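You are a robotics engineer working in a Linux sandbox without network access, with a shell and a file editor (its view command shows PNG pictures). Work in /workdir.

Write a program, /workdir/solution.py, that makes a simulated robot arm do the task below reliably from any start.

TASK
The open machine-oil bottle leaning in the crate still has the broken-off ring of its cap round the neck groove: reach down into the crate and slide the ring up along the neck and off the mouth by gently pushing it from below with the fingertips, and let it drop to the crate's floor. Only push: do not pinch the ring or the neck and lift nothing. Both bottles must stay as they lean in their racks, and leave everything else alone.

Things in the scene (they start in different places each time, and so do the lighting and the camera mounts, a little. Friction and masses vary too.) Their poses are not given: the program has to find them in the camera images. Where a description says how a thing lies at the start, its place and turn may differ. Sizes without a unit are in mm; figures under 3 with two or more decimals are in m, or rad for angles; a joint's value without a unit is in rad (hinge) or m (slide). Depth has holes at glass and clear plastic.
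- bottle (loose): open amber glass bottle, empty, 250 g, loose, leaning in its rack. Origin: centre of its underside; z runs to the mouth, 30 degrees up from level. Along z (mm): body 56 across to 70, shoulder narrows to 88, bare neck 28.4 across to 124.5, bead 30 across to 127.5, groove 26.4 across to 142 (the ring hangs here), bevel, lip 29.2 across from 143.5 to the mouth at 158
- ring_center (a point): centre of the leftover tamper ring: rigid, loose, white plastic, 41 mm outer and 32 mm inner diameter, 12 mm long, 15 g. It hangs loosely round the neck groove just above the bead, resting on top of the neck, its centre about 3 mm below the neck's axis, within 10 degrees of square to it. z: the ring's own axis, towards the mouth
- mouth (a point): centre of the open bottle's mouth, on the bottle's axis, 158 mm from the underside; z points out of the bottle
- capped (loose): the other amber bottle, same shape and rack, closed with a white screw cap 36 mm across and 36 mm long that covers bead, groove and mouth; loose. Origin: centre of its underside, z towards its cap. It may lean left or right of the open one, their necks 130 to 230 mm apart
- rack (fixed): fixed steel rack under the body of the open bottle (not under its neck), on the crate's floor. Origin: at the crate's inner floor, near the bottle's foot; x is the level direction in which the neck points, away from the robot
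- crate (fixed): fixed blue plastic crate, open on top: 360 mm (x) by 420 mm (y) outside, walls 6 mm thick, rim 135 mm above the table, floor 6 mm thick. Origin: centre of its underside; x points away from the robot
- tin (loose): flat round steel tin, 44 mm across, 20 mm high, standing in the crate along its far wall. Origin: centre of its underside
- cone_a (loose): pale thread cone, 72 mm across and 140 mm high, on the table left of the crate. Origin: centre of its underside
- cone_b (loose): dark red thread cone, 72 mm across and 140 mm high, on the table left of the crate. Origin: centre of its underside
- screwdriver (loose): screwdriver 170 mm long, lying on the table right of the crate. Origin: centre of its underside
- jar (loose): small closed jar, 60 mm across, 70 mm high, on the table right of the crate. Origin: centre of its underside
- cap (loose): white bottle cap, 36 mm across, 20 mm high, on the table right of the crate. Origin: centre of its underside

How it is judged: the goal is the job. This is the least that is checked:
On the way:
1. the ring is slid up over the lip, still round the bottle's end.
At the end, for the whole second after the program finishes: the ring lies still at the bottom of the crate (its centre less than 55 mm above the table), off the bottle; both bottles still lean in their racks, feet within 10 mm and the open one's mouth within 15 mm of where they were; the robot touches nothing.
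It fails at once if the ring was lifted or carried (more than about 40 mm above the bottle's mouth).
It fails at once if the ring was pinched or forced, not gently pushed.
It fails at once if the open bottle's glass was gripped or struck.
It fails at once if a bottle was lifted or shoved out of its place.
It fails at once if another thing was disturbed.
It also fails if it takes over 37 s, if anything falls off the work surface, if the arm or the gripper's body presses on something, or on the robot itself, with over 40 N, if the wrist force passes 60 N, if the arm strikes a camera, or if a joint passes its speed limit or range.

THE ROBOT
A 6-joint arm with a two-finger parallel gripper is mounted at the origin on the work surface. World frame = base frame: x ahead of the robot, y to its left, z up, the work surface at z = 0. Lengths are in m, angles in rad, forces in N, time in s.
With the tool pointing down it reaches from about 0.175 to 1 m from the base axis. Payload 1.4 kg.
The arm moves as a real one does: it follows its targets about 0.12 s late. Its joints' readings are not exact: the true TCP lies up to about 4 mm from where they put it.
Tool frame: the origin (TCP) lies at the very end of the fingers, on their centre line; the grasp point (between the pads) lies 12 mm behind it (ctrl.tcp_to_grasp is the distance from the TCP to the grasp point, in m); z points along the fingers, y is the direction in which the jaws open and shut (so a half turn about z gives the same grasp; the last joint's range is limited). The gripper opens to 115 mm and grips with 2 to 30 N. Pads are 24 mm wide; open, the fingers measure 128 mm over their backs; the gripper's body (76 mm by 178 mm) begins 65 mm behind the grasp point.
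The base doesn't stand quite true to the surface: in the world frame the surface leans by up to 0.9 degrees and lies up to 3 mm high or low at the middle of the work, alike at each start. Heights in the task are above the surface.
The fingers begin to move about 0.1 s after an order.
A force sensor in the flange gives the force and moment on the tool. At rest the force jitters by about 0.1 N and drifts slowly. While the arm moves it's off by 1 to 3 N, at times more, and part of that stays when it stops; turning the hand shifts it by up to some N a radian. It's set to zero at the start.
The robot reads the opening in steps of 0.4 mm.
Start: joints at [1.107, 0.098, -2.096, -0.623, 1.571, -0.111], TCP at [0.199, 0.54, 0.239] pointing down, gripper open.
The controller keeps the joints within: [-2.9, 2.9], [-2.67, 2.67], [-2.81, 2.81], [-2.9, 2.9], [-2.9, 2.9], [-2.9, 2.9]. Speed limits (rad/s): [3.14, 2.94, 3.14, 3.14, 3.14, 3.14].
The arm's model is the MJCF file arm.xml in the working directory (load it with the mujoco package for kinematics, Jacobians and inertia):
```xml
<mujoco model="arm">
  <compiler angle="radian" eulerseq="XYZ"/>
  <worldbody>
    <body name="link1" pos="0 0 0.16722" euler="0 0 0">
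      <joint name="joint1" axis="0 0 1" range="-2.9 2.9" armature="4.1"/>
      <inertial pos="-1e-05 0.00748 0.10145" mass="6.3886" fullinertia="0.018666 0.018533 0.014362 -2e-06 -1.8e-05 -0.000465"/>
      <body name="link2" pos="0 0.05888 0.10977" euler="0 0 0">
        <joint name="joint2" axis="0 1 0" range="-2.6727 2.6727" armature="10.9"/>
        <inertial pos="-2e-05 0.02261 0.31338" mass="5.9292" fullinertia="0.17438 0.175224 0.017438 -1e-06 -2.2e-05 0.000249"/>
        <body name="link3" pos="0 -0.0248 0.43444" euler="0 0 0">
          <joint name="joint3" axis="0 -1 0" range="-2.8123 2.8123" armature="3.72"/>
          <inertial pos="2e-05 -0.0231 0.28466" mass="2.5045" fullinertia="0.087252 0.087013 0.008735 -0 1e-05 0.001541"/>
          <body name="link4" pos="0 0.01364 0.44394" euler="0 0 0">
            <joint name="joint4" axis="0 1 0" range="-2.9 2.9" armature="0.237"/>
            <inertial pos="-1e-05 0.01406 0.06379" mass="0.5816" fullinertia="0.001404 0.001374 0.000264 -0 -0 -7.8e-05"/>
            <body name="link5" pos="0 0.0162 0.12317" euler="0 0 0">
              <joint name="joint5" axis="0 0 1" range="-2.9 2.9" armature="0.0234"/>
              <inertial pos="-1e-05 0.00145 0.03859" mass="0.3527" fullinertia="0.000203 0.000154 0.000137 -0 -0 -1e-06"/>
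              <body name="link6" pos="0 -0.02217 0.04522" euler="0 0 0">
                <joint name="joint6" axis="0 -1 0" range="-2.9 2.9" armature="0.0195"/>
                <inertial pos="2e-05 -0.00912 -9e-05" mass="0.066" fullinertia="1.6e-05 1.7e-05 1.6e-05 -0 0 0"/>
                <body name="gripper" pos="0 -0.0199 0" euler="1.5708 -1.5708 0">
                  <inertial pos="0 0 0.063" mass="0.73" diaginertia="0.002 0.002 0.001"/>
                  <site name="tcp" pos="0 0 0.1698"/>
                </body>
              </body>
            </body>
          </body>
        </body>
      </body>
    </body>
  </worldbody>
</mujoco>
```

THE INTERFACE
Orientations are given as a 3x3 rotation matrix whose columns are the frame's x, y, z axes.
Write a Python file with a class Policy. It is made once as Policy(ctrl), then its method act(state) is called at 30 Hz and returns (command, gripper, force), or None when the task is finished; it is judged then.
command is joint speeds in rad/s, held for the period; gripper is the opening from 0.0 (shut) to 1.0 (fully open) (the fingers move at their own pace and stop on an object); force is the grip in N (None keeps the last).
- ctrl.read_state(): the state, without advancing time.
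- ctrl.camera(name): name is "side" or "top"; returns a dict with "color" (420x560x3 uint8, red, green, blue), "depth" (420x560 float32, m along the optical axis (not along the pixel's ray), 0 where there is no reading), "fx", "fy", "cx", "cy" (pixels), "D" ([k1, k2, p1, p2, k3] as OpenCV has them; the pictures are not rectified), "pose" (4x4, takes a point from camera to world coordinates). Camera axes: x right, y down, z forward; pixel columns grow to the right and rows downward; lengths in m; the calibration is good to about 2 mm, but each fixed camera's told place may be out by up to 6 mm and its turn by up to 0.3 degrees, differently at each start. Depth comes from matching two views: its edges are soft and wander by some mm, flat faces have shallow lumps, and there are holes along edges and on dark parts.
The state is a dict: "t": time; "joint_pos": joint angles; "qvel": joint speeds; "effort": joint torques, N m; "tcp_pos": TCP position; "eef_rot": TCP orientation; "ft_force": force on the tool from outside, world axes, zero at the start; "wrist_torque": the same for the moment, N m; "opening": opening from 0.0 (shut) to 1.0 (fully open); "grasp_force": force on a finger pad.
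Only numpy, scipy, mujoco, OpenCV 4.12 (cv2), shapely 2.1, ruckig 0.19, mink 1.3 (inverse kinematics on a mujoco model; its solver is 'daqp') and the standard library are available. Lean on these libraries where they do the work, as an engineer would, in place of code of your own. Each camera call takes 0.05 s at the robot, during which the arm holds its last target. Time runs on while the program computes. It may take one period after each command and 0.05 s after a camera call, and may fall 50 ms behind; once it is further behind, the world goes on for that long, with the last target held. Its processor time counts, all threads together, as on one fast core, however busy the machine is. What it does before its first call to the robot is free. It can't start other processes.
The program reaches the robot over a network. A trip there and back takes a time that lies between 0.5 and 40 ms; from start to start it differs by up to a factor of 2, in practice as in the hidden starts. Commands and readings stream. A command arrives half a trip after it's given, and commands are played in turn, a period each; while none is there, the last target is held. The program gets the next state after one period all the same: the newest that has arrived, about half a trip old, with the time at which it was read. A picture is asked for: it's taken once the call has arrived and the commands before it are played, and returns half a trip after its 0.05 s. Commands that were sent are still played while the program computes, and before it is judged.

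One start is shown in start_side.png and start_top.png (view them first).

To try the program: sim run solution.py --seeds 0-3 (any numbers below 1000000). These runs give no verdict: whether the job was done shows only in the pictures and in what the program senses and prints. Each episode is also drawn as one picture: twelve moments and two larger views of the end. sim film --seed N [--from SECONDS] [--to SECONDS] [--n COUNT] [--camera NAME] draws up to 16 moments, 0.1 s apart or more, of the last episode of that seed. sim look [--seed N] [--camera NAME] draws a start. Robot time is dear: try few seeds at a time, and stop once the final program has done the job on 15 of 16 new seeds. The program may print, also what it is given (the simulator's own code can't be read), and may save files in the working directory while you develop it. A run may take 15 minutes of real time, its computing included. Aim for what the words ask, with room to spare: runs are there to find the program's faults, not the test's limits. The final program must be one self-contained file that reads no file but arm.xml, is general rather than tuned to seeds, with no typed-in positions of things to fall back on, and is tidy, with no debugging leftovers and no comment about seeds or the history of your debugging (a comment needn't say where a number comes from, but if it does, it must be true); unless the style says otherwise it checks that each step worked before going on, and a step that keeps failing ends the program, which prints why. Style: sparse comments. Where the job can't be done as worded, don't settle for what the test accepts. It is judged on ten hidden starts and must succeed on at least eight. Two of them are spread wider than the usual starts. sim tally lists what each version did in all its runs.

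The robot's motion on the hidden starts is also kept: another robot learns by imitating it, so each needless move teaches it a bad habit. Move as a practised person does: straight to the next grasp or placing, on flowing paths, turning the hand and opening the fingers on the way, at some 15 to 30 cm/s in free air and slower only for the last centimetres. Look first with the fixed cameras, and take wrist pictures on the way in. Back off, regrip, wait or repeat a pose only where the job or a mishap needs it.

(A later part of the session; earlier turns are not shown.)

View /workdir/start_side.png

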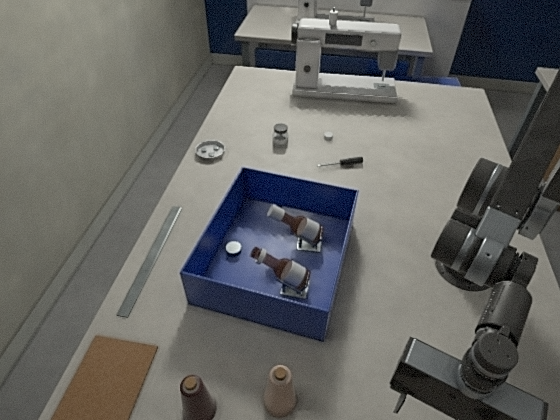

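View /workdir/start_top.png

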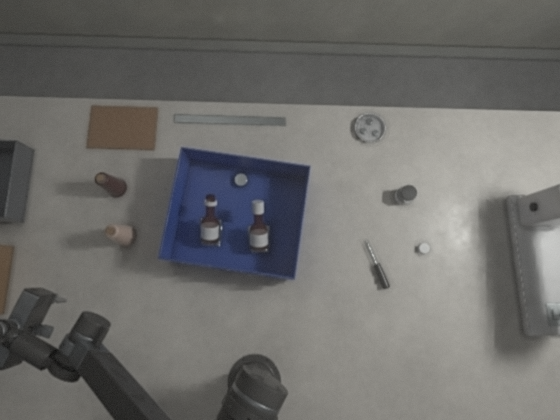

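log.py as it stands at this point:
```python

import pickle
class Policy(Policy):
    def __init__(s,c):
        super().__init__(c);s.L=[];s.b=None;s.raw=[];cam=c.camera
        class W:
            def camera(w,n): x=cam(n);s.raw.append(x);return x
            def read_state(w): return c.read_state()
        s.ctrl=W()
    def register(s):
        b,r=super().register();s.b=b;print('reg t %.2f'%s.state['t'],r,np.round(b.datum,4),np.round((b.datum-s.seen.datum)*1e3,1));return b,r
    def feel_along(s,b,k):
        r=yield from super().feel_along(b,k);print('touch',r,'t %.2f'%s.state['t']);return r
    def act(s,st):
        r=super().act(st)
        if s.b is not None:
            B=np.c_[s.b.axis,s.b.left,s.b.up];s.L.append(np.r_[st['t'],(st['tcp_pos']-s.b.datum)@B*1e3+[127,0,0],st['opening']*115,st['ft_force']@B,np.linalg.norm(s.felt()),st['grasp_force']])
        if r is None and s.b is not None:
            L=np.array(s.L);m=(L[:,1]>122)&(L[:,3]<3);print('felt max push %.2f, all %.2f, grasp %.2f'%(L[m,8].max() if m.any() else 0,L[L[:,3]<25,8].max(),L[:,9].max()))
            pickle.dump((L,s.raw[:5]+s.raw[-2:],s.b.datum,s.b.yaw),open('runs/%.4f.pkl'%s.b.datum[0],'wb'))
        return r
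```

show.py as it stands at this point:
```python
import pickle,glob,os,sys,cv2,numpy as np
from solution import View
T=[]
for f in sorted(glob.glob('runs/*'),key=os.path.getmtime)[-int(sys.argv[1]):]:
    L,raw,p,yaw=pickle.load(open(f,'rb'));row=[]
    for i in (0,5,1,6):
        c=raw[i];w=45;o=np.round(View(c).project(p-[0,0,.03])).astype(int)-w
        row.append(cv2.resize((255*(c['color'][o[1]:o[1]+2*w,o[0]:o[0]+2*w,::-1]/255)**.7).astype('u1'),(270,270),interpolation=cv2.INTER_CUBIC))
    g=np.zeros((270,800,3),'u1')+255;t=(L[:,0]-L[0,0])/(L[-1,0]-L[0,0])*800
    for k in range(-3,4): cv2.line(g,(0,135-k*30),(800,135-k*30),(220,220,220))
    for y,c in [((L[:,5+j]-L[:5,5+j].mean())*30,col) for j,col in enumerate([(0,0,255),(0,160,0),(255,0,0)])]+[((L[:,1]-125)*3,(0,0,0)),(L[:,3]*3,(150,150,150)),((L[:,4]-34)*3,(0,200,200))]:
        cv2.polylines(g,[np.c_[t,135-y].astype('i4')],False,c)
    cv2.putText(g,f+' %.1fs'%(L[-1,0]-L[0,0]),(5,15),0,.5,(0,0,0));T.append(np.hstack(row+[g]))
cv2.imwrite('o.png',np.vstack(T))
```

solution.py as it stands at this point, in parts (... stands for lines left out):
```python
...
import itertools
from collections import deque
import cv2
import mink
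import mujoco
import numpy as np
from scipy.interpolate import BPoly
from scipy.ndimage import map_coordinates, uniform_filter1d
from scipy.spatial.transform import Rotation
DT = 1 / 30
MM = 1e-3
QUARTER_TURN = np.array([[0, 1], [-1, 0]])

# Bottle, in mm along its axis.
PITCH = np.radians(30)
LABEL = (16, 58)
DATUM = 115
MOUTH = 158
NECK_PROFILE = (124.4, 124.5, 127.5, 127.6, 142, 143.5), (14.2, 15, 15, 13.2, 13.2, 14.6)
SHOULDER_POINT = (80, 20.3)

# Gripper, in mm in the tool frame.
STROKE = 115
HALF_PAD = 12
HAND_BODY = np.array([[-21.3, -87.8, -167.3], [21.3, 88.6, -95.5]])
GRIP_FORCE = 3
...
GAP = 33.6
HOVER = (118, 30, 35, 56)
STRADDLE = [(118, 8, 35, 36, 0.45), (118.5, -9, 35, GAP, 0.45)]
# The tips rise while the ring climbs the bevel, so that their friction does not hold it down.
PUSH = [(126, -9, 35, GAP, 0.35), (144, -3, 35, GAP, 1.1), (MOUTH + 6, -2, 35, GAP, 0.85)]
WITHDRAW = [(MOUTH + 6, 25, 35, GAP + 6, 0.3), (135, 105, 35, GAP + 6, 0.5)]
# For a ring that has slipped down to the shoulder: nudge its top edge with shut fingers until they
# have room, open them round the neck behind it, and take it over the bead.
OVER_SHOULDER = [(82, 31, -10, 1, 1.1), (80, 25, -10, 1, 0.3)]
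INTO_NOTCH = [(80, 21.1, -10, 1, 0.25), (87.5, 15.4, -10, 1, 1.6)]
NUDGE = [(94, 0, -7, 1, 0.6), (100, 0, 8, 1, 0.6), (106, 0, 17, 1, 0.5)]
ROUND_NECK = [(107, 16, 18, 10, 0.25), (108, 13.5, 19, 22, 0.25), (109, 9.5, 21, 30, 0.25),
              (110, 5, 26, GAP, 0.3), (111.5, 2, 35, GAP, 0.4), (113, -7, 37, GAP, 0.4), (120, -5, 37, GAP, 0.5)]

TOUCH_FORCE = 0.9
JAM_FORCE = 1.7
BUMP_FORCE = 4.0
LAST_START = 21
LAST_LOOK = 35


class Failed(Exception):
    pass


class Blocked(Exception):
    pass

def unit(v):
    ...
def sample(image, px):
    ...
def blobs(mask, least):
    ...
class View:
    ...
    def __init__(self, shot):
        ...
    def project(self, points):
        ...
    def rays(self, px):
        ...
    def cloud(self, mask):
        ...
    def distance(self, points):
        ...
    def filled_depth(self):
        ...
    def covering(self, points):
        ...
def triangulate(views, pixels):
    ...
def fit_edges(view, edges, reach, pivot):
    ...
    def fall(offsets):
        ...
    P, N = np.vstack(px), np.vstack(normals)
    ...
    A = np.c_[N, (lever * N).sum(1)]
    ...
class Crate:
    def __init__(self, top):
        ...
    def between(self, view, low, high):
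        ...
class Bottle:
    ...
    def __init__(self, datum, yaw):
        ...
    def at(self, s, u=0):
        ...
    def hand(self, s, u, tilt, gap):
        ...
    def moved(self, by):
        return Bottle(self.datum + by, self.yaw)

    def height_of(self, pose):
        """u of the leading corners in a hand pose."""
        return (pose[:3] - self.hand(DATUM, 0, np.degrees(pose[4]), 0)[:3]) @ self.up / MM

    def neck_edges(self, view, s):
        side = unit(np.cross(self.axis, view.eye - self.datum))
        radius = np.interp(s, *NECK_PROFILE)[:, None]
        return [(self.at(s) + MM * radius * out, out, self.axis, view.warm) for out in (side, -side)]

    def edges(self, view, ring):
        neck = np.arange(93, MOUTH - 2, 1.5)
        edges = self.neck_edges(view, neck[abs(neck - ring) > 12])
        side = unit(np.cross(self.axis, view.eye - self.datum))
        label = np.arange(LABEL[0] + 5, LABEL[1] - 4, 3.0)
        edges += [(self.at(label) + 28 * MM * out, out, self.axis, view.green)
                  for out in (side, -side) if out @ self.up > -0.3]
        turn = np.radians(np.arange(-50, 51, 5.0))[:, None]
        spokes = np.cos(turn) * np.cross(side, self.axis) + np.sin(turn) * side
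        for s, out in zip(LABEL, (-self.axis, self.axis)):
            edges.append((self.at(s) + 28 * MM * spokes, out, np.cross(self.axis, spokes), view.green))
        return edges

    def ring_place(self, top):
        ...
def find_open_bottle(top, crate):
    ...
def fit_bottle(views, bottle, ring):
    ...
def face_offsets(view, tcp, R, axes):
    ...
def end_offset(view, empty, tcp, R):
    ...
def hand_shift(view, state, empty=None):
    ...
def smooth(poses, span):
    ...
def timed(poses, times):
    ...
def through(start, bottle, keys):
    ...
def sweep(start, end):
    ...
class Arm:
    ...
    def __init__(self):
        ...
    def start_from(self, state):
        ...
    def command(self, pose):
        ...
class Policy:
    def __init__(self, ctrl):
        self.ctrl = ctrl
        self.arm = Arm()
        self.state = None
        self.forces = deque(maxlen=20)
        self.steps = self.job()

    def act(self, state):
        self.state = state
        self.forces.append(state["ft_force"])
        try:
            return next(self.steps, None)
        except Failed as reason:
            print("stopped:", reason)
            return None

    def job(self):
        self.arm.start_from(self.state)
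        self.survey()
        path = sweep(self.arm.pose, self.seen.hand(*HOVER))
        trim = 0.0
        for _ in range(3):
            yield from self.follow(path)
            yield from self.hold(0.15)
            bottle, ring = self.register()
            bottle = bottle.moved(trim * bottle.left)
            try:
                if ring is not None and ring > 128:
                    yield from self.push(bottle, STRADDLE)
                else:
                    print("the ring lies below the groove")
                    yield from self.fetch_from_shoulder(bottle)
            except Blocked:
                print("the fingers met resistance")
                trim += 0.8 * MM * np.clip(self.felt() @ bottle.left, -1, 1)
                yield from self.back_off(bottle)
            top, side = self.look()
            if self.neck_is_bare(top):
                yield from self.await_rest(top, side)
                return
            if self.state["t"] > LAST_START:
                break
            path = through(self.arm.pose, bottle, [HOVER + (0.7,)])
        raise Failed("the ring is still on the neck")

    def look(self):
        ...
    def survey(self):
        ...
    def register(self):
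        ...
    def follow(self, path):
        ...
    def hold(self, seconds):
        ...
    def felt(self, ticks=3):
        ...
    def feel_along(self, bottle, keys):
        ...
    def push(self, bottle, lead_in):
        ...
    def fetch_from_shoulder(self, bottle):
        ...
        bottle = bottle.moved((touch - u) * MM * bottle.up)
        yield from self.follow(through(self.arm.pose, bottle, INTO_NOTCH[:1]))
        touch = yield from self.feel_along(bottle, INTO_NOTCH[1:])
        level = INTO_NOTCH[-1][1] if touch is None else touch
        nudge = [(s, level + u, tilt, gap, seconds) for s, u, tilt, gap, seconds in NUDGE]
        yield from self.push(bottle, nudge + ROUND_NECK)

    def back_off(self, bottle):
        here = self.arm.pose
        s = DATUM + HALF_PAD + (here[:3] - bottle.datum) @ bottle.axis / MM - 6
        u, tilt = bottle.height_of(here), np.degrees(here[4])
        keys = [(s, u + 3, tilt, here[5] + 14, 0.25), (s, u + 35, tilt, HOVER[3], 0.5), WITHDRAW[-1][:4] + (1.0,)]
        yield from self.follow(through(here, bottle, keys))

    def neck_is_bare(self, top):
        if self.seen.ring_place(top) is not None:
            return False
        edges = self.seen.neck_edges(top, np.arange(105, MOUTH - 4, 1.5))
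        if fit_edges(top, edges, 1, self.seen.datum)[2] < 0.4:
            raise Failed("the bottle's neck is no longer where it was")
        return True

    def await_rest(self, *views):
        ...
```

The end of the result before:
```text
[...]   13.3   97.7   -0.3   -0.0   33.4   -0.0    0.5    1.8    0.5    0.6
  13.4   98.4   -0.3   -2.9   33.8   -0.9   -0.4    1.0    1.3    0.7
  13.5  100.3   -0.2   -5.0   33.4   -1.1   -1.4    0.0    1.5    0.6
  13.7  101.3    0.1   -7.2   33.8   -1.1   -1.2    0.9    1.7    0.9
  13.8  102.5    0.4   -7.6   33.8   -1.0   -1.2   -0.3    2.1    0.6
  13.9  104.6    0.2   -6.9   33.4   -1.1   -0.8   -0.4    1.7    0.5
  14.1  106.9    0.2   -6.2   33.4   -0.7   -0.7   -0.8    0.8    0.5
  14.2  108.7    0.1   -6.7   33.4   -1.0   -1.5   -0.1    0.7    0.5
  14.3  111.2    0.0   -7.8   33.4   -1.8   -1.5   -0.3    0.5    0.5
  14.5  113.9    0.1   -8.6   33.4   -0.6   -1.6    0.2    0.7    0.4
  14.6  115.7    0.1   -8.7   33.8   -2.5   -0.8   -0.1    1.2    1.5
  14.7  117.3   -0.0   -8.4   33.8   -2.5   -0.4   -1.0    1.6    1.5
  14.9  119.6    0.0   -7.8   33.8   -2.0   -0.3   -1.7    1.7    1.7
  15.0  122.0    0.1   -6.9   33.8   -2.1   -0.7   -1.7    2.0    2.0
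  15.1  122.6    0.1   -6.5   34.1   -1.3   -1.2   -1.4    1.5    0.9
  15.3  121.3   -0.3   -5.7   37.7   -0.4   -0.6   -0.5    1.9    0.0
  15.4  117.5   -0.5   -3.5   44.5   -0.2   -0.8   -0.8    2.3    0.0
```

```bash
cd /workdir; cat > dev4.py <<'E'

class Policy(Policy):
    def tch(s,b,S,u,tilt,T=1.0,hi=30):
        yield from s.follow(through(s.arm.pose,b,[(S,u,tilt,1,T)]))
        for i in range(120):
            yield s.arm.command(s.arm.pose-np.r_[b.up*.004*DT,0,0,0])
            if s.state['grasp_force']>.06: break
        p=np.r_[s.state['tcp_pos'],s.arm.pose[3:]];print('tilt',tilt,'s %.1f u %.1f g %.2f'%(S+(p[:3]-s.arm.pose[:3])@b.axis*1e3,b.height_of(p),s.state['grasp_force']),i)
        yield from s.follow(through(s.arm.pose,b,[(S,b.height_of(p)+4,tilt,1,.1)]))
    def job(s):
        s.arm.start_from(s.state);s.survey();yield from s.follow(sweep(s.arm.pose,s.seen.hand(*HOVER)));yield from s.hold(.15)
        b,r=s.register()
        yield from s.follow(through(s.arm.pose,b,[(128,26,30,1,.6)]))
        yield from s.tch(b,128,20,30,.3)
        yield from s.tch(b,120,20,15,.6)
        yield from s.tch(b,116,20,-10,1.)
        yield from s.follow(through(s.arm.pose,b,[(110,30,-10,1,.3),(72,35,-10,1,.6)]))
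        yield from s.tch(b,72,32,-10,.2)
        for S in (74.5,77,79.5,82,84): yield from s.tch(b,S,b.height_of(s.arm.pose)-1.5,-10,.2)
E
cat solution.py dev4.py > d4.py; sim run d4.py --seeds 3,4,37 | grep -v drawn
```

```text
seed 3: ran (27.7 s)
  peaks (forces smoothed over 0.04 s; joint_speed as a share of its limit): {'wrist_N': 3.2, 'joint_speed': 0.24}
  printed:
    tilt 30 s 128.1 u 16.4 g 0.20 30
    tilt 15 s 120.1 u 15.6 g 0.10 36
    tilt -10 s 116.1 u 16.2 g 0.07 31
    tilt -10 s 72.1 u 29.5 g 0.07 21
    tilt -10 s 74.6 u 28.2 g 0.13 31
    tilt -10 s 77.1 u 26.9 g 0.20 31
    tilt -10 s 79.6 u 25.3 g 0.20 33
    tilt -10 s 82.1 u 23.3 g 0.08 36
    tilt -10 s 84.1 u 21.6 g 0.16 34
seed 4: ran (30.5 s)
  peaks (forces smoothed over 0.04 s; joint_speed as a share of its limit): {'wrist_N': 3.2, 'joint_speed': 0.27}
  printed:
    tilt 30 s 128.1 u 13.1 g 0.14 55
    tilt 15 s 120.2 u 12.1 g 0.07 62
    tilt -10 s 116.2 u 12.4 g 0.07 59
    tilt -10 s 72.2 u 25.5 g 0.11 51
    tilt -10 s 74.6 u 24.3 g 0.06 30
    tilt -10 s 77.1 u 23.0 g 0.14 31
    tilt -10 s 79.6 u 21.4 g 0.11 33
    tilt -10 s 82.2 u 19.2 g 0.19 37
    tilt -10 s 84.1 u 17.6 g 0.09 33
seed 37: ran (28.49 s)
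  peaks (forces smoothed over 0.04 s; joint_speed as a share of its limit): {'wrist_N': 2.77, 'joint_speed': 0.22}
  printed:
    tilt 30 s 128.1 u 15.5 g 0.08 37
    tilt 15 s 120.1 u 14.6 g 0.07 43
    tilt -10 s 116.1 u 15.1 g 0.08 39
    tilt -10 s 72.1 u 28.7 g 0.08 27
    tilt -10 s 74.6 u 27.4 g 0.16 31
    tilt -10 s 77.1 u 26.2 g 0.07 30
    tilt -10 s 79.6 u 24.7 g 0.08 32
    tilt -10 s 82.2 u 22.6 g 0.15 37
    tilt -10 s 84.1 u 21.0 g 0.07 33
3 run
```

```bash
cd /workdir; python - <<'E'
s=open('solution.py').read()
def sub(a,b):
    global s
    assert s.count(a)==1,a
    s=s.replace(a,b)
def cut(a,b,new):
    global s
    i=s.index(a);j=s.index(b,i) if b else len(s);s=s[:i]+new+s[j:]
sub("SHOULDER_POINT = (80, 20.3)","SHOULDER_POINT = (80, 23.1)")
cut("OVER_SHOULDER =","class Failed",'''OVER_SHOULDER = [(83, 31, -8, 1, 1.1), (80, 27.5, -10, 1, 0.4)]
ONTO_SHOULDER = [(80, 18, -10, 1, 2.7)]
INTO_NOTCH = [(89.5, 15.7, -10, 1, 1.7)]
NUDGE = [(95, 0, -5, 1, 0.5), (100.5, 0, 6, 1, 0.55), (106, 0, 16, 1, 0.55)]
ROUND_NECK = [(107.5, 15.2, 19, 10, 0.25), (108.5, 11.9, 21, 22, 0.25), (109.5, 8, 24, 28, 0.25),
              (111, 2, 28, 32.4, 0.3), (112.5, -2, 33, GAP, 0.4), (114, -7, 36, GAP, 0.35), (120, -5, 36, GAP, 0.45)]

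# Limits on the pad force and on a sudden change of the wrist force, in N.
TOUCH_FORCE = 0.06
SEATED_FORCE = 0.5
JAM_FORCE = 1.1
BUMP_FORCE = 5.0

LAST_START = 19
LAST_LOOK = 35


''')
sub("        self.forces = deque(maxlen=20)\n","")
sub('        self.forces.append(state["ft_force"])\n',"")
sub("        trim = 0.0\n","");sub("            bottle = bottle.moved(trim * bottle.left)\n","")
sub("                trim += 0.8 * MM * np.clip(self.felt() @ bottle.left, -1, 1)\n","")
cut("    def felt(","    def back_off",'''    def feel_along(self, bottle, keys, force):
        """Move until the pads feel a force, and ease off; gives the fingertips' u there, or None."""
        for pose in through(self.arm.pose, bottle, keys):
            yield self.arm.command(pose)
            if self.state["grasp_force"] > force:
                met = np.r_[self.state["tcp_pos"], pose[3:]]
                yield self.arm.command(met + np.r_[0.5 * MM * bottle.up, 0, 0, 0])
                return bottle.height_of(met)
        return None

    def push(self, bottle, lead_in):
        """Along the lead-in, off the mouth and out of the crate, in one guarded move."""
        guarded = sum(key[4] for key in lead_in + PUSH) / DT
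        pad, wrist = deque(maxlen=3), deque(maxlen=12)
        for tick, pose in enumerate(through(self.arm.pose, bottle, lead_in + PUSH + WITHDRAW)):
            yield self.arm.command(pose)
            pad.append(self.state["grasp_force"])
            wrist.append(self.state["ft_force"])
            if tick < guarded and (min(pad) > JAM_FORCE or np.linalg.norm(wrist[-1] - wrist[0]) > BUMP_FORCE):
                raise Blocked

    def push_from_shoulder(self, bottle):
        yield from self.follow(through(self.arm.pose, bottle, OVER_SHOULDER))
        touch = yield from self.feel_along(bottle, ONTO_SHOULDER, TOUCH_FORCE)
        if touch is None:
            raise Failed("the bottle's shoulder is not where it was seen")
        bottle = bottle.moved((touch - SHOULDER_POINT[1]) * MM * bottle.up)
        yield from self.hold(0.2)
        yield from self.feel_along(bottle, INTO_NOTCH, SEATED_FORCE)
        level = bottle.height_of(self.arm.pose)
        nudge = [(s, level + u, *rest) for s, u, *rest in NUDGE]
        yield from self.push(bottle, nudge + ROUND_NECK)

''')
sub("self.fetch_from_shoulder","self.push_from_shoulder")
cut("        edges = self.seen.neck_edges(top","            raise Failed(\"the bottle's neck",'''        s = np.arange(115, MOUTH - 4, 2.0)
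        neck = np.vstack([self.seen.at(s) + y * MM * self.seen.left for y in (-5, 0, 5)])
        if sample(top.blue.astype(np.float32), top.project(neck)).mean() > 0.4:
''')
cut("    def neck_edges","        label = np.arange",'''    def edges(self, view, ring):
        side = unit(np.cross(self.axis, view.eye - self.datum))
        neck = np.arange(93, MOUTH - 2, 1.5)
        neck = neck[abs(neck - ring) > 12]
        radius = np.interp(neck, *NECK_PROFILE)[:, None]
        edges = [(self.at(neck) + MM * radius * out, out, self.axis, view.warm) for out in (side, -side)]
''')
open('solution.py','w').write(s)
s=open('log.py').read()
s=s.replace("def feel_along(s,b,k):","def feel_along(s,b,k,f):").replace("feel_along(b,k)","feel_along(b,k,f)").replace("np.linalg.norm(s.felt())","0").replace("print('felt max push %.2f, all %.2f, grasp %.2f'%(L[m,8].max() if m.any() else 0,L[L[:,3]<25,8].max(),L[:,9].max()))","print('grasp %.2f at s %.0f'%(L[:,9].max(),L[L[:,9].argmax(),1]))")
open('log.py','w').write(s)
s=open('show.py').read().replace("(L[:,3]*3,(150,150,150))","(L[:,3]*3,(150,150,150)),(L[:,9]*100,(255,0,255))");open('show.py','w').write(s)
E
cat solution.py log.py > d3.py; sim run d3.py --seeds 3,4,37,8 | grep -v drawn; python show.py 4
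```

View /workdir/o.png

```text
seed 3: ran (18.32 s)
  peaks (forces smoothed over 0.04 s; joint_speed as a share of its limit): {'wrist_N': 1.75, 'joint_speed': 0.34}
  printed:
    reg t 4.31 95.5 [ 0.5855 -0.2233  0.1068] [0.1 4.5 0.2]
    the ring lies below the groove
    touch 24.965847516130314 t 7.37
    touch 17.316779191786633 t 9.23
    the ring lies on the crate's floor
    grasp 0.76 at s 91
seed 4: ran (32.95 s)
  peaks (forces smoothed over 0.04 s; joint_speed as a share of its limit): {'wrist_N': 1.86, 'joint_speed': 0.39}
  printed:
    reg t 3.51 95.5 [0.5528 0.0181 0.1082] [ 2.9 -0.   7.8]
    the ring lies below the groove
    touch 20.964388905932466 t 7.70
    touch 17.31250614840458 t 9.57
    the fingers met resistance
    reg t 17.54 96.0 [0.5532 0.0191 0.1089] [3.3 0.9 8.5]
    the ring lies below the groove
    touch 19.678335228413754 t 22.10
    touch 17.777319011146776 t 23.87
    the ring lies on the crate's floor
    grasp 1.60 at s 129
seed 37: ran (18.5 s)
  peaks (forces smoothed over 0.04 s; joint_speed as a share of its limit): {'wrist_N': 1.84, 'joint_speed': 0.34}
  printed:
    reg t 4.23 96.0 [ 0.647  -0.1696  0.1065] [-2.7  0.3  0.5]
    the ring lies below the groove
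    touch 24.26119583788353 t 7.49
    touch 17.00290049950629 t 9.43
    the ring lies on the crate's floor
    grasp 0.80 at s 91
seed 8: ran (9.17 s)
  peaks (forces smoothed over 0.04 s; joint_speed as a share of its limit): {'wrist_N': 0.86, 'joint_speed': 0.34}
  printed:
    reg t 2.90 136.5 [0.4965 0.2045 0.1067] [-0.7  3.7 -0.2]
    the ring lies on the crate's floor
    grasp 0.06 at s 132
4 run
```

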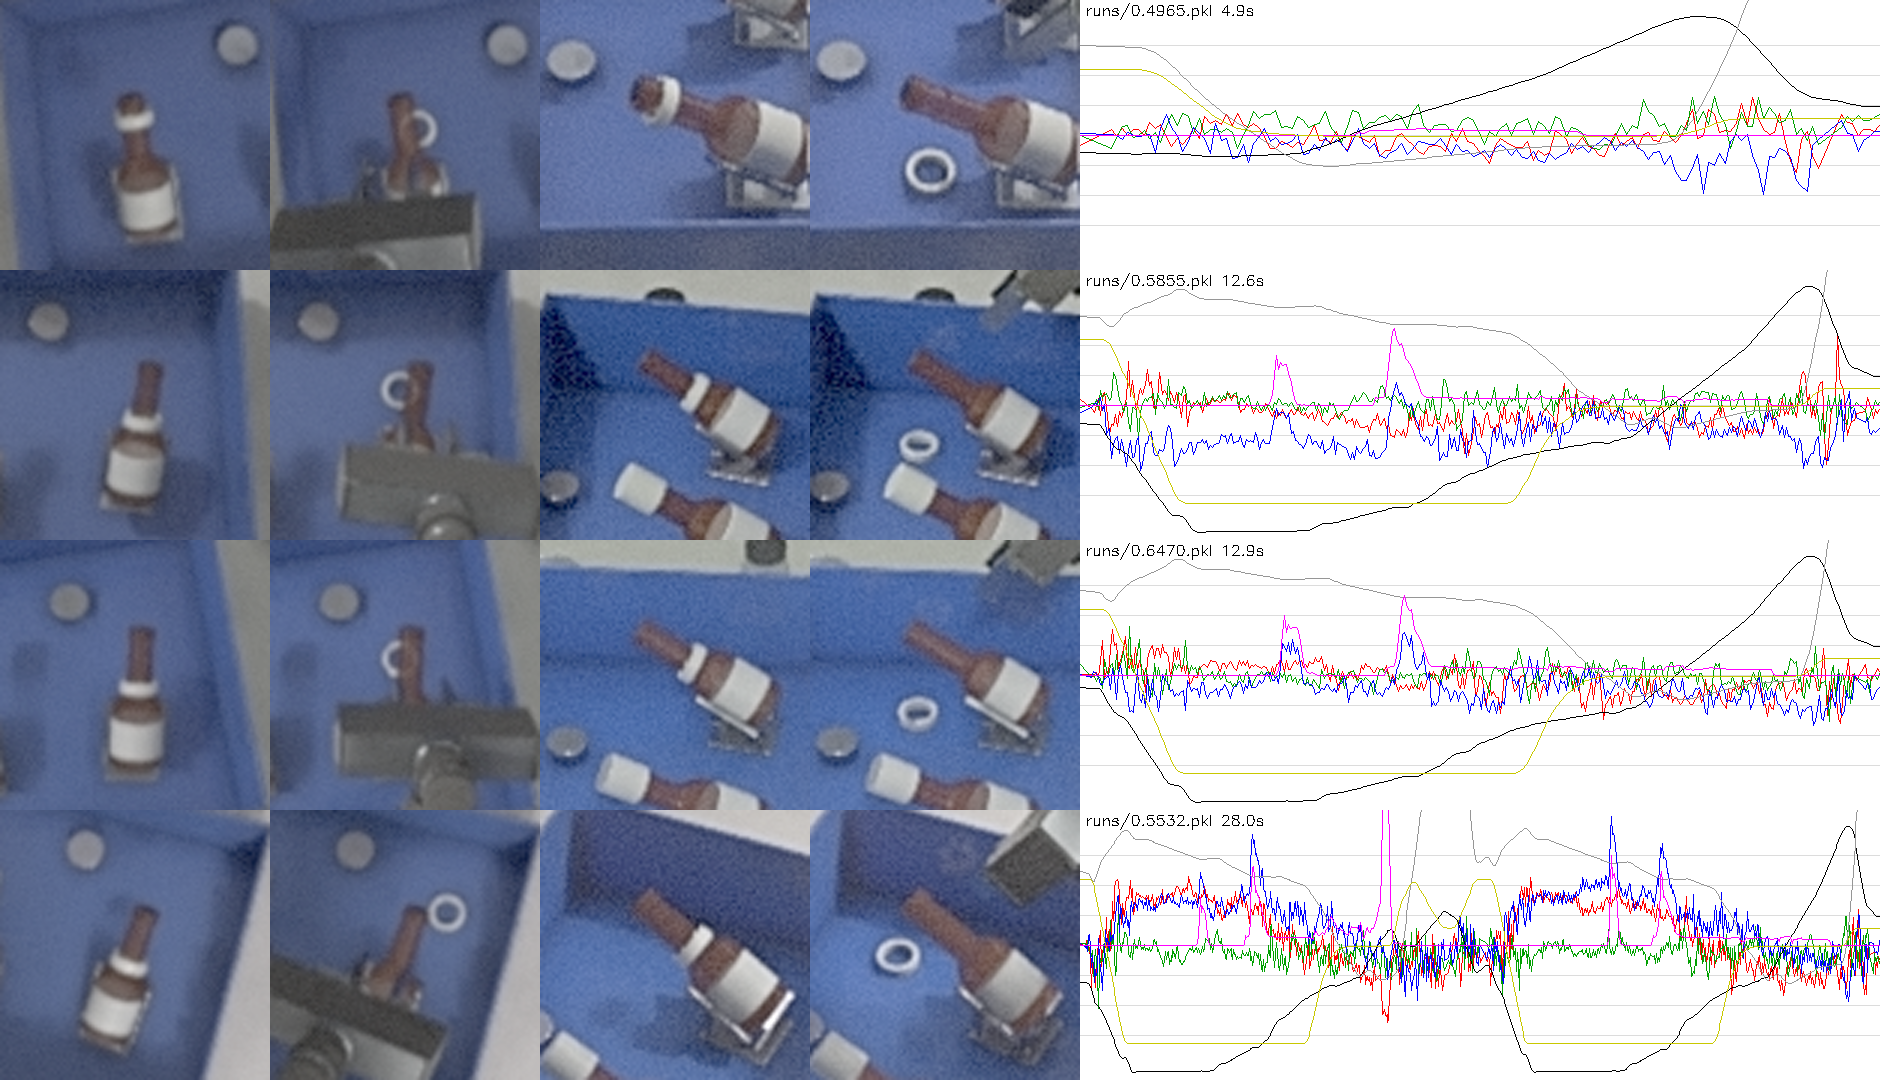

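```bash
cd /workdir; python - <<'E'
import pickle,numpy as np
L=pickle.load(open('runs/0.5532.pkl','rb'))[0];L[:,5:8]-=L[:5,5:8].mean(0)
for a,b in ((11.2,14.7),(25.5,28.7)):
  print('t  s_tcp+12 y u_tcp gap | Fs Fy Fu - grasp')
  for r in L[(L[:,0]>a)&(L[:,0]<b)][::4]: print(' '.join('%6.2f'%x for x in r))
E
cat > inj.py <<'E'

class Policy(Policy):
    def register(s):
        b,r=super().register();k=int(b.datum[0]*1e4)%4 if not hasattr(s,'k') else None;s.k=1
        e=0 if k is None else {572:2.0,578:-2.0,579:-2.0,577:-2.0}.get(int(b.datum[0]*1e3),2.6 if b.datum[1]>.1 else -2.6);print('inject',e)
        return b.moved(e*MM*b.left),r
E
cat solution.py log.py inj.py > d5.py; sed -i 's/{572:2.0.*>.1 else -2.6)/(2.0 if b.datum[1]>.2 else 2.7 if b.datum[1]>.1 else -2.0 if b.datum[1]>.05 else -2.7)/' d5.py; sim run d5.py --seeds 5,6,7,9 | grep -v drawn; python show.py 4
```

View /workdir/o.png

```text
t  s_tcp+12 y u_tcp gap | Fs Fy Fu - grasp
 11.23 105.78   0.13  20.33   1.07  -0.20  -0.31   1.25   0.00   0.07
 11.37 106.82   0.13  19.78   1.07  -0.97  -0.19   1.40   0.00   0.07
 11.50 107.48   0.11  18.61   2.85   0.07   0.12   0.05   0.00   0.07
 11.63 108.30   0.13  16.95   7.11  -0.43  -0.37   0.05   0.00   0.07
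 11.77 108.91   0.13  15.05  12.45  -0.10  -0.18   0.44   0.00   0.13
 11.90 109.74   0.16  13.19  18.50  -0.16  -0.91   1.15   0.00   0.09
 12.03 110.62   0.21  11.20  23.48   0.12  -0.68   0.55   0.00   0.11
 12.17 111.01   0.17   8.64  26.68  -0.10  -0.17   1.29   0.00   0.17
 12.30 111.51   0.10   5.77  29.17  -0.81  -1.00   0.58   0.00   0.27
 12.43 111.37  -0.13   2.67  30.95  -0.63  -1.11   0.59   0.00   0.22
 12.57 111.45  -0.23   0.17  32.37  -0.69  -0.54   0.54   0.00   0.16
 12.70 112.13  -0.18  -1.51  33.08  -0.55  -0.23   0.74   0.00   0.14
 12.83 112.64  -0.14  -3.21  33.43  -0.34  -0.31  -0.24   0.00   0.11
 12.97 112.98  -0.14  -5.31  33.43  -0.53  -0.40   0.75   0.00   0.12
 13.10 113.72  -0.11  -7.44  33.43  -0.90  -0.20   0.24   0.00   0.18
 13.23 114.06  -0.06  -9.81  33.43  -0.88  -0.11   0.16   0.00   0.17
 13.37 115.03   0.07 -10.32  33.43  -1.12  -0.01   0.20   0.00   0.19
 13.50 117.20   0.52  -9.09  33.43  -1.33  -0.50  -0.44   0.00   0.12
 13.63 119.47   0.48  -8.34  33.43  -1.19  -0.07  -0.30   0.00   0.15
 13.77 121.50   0.26  -9.01  33.43  -1.50  -0.76  -0.30   0.00   0.16
 13.90 123.85   0.06 -10.47  33.43  -1.14  -0.31  -0.19   0.00   0.25
 14.03 126.17  -0.10 -11.53  33.43  -0.98  -0.95   0.28   0.00   0.43
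 14.17 127.81  -0.03 -11.53  33.79  -2.15  -0.41  -0.39   0.00   1.51
 14.30 129.67  -0.04 -10.79  33.79  -2.58  -0.75  -1.15   0.00   1.58
 14.43 130.03  -0.01 -10.52  34.50  -0.47  -1.15  -0.26   0.00   0.27
 14.57 128.04  -0.32  -9.45  39.48  -0.23  -0.41  -0.08   0.00   0.02
t  s_tcp+12 y u_tcp gap | Fs Fy Fu - grasp
 25.53 105.77   0.10  19.50   1.07  -0.15  -1.14   0.22   0.00   0.07
 25.67 106.83   0.10  18.94   1.07  -0.09  -0.24   0.33   0.00   0.07
 25.80 107.50   0.09  17.68   2.85  -0.54  -0.37   1.04   0.00   0.08
 25.93 108.31   0.11  15.80   7.11  -0.22  -0.40   0.88   0.00   0.08
 26.07 108.86   0.10  13.74  12.45  -0.33   0.03   0.21   0.00   0.07
 26.20 109.71   0.13  11.88  18.50  -0.49  -0.45   0.43   0.00   0.07
 26.33 110.60   0.19   9.89  23.48  -1.65  -0.77   0.48   0.00   0.07
 26.47 110.97   0.17   7.34  26.68  -1.00  -0.38   0.98   0.00   0.07
 26.60 111.47   0.15   4.46  29.17  -0.09   0.01   0.72   0.00   0.07
 26.73 111.33  -0.06   1.38  30.95  -0.38  -0.37   0.67   0.00   0.03
 26.87 111.45  -0.18  -1.13  32.37  -0.77   0.10   0.47   0.00   0.07
 27.00 112.11  -0.14  -2.80  33.08  -0.49   0.19   0.45   0.00   0.07
 27.13 112.63  -0.12  -4.50  33.43  -1.19   0.29   0.31   0.00   0.07
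 27.27 112.97  -0.13  -6.60  33.43  -0.42  -0.14   0.65   0.00   0.07
 27.40 113.73  -0.08  -8.72  33.43  -0.99  -0.02  -0.11   0.00   0.07
 27.53 114.06  -0.04 -11.10  33.43  -0.76  -0.23   0.23   0.00   0.06
 27.67 115.03   0.10 -11.60  33.43  -1.17  -0.49  -0.42   0.00   0.06
 27.80 117.20   0.52 -10.38  33.43  -1.14  -0.20  -0.21   0.00   0.06
 27.93 119.49   0.48  -9.62  33.43  -0.75  -0.21   0.22   0.00   0.06
 28.07 121.51   0.27 -10.29  33.43  -1.51  -0.15  -0.07   0.00   0.07
 28.20 123.85   0.10 -11.76  33.43  -1.55  -0.47  -0.38   0.00   0.09
 28.33 126.21   0.01 -12.79  33.43  -0.73  -1.07  -0.27   0.00   0.09
 28.47 128.34  -0.04 -12.64  33.43  -0.71  -0.37  -0.07   0.00   0.02
 28.60 130.36  -0.03 -11.94  33.43  -0.75  -0.40  -0.03   0.00   0.05
seed 5: ran (9.33 s, 0.08 s of it while the program computed)
  peaks (forces smoothed over 0.04 s; joint_speed as a share of its limit): {'wrist_N': 0.84, 'joint_speed': 0.3}
  printed:
    reg t 3.06 137.0 [0.5694 0.234  0.1054] [-1.   0.5  2.5]
    inject 2.0
    the ring lies on the crate's floor
    grasp 0.05 at s 133
seed 6: ran (9.67 s)
  peaks (forces smoothed over 0.04 s; joint_speed as a share of its limit): {'wrist_N': 1.19, 'joint_speed': 0.26}
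  printed:
    reg t 3.41 137.5 [0.5776 0.0676 0.108 ] [3.6 2.7 2.6]
    inject -2.0
    the ring lies on the crate's floor
    grasp 0.44 at s 133
seed 7: ran (9.87 s)
  peaks (forces smoothed over 0.04 s; joint_speed as a share of its limit): {'wrist_N': 1.38, 'joint_speed': 0.25}
  printed:
    reg t 3.61 136.0 [0.612  0.0347 0.1059] [2.4 2.8 0.1]
    inject -2.7
    the ring lies on the crate's floor
    grasp 0.51 at s 138
seed 9: ran (9.43 s)
  peaks (forces smoothed over 0.04 s; joint_speed as a share of its limit): {'wrist_N': 2.05, 'joint_speed': 0.31}
  printed:
    reg t 3.17 137.0 [0.5196 0.1255 0.1062] [-7.3 -1.5  0.1]
    inject 2.7
    the ring lies on the crate's floor
    grasp 0.84 at s 119
4 run
```

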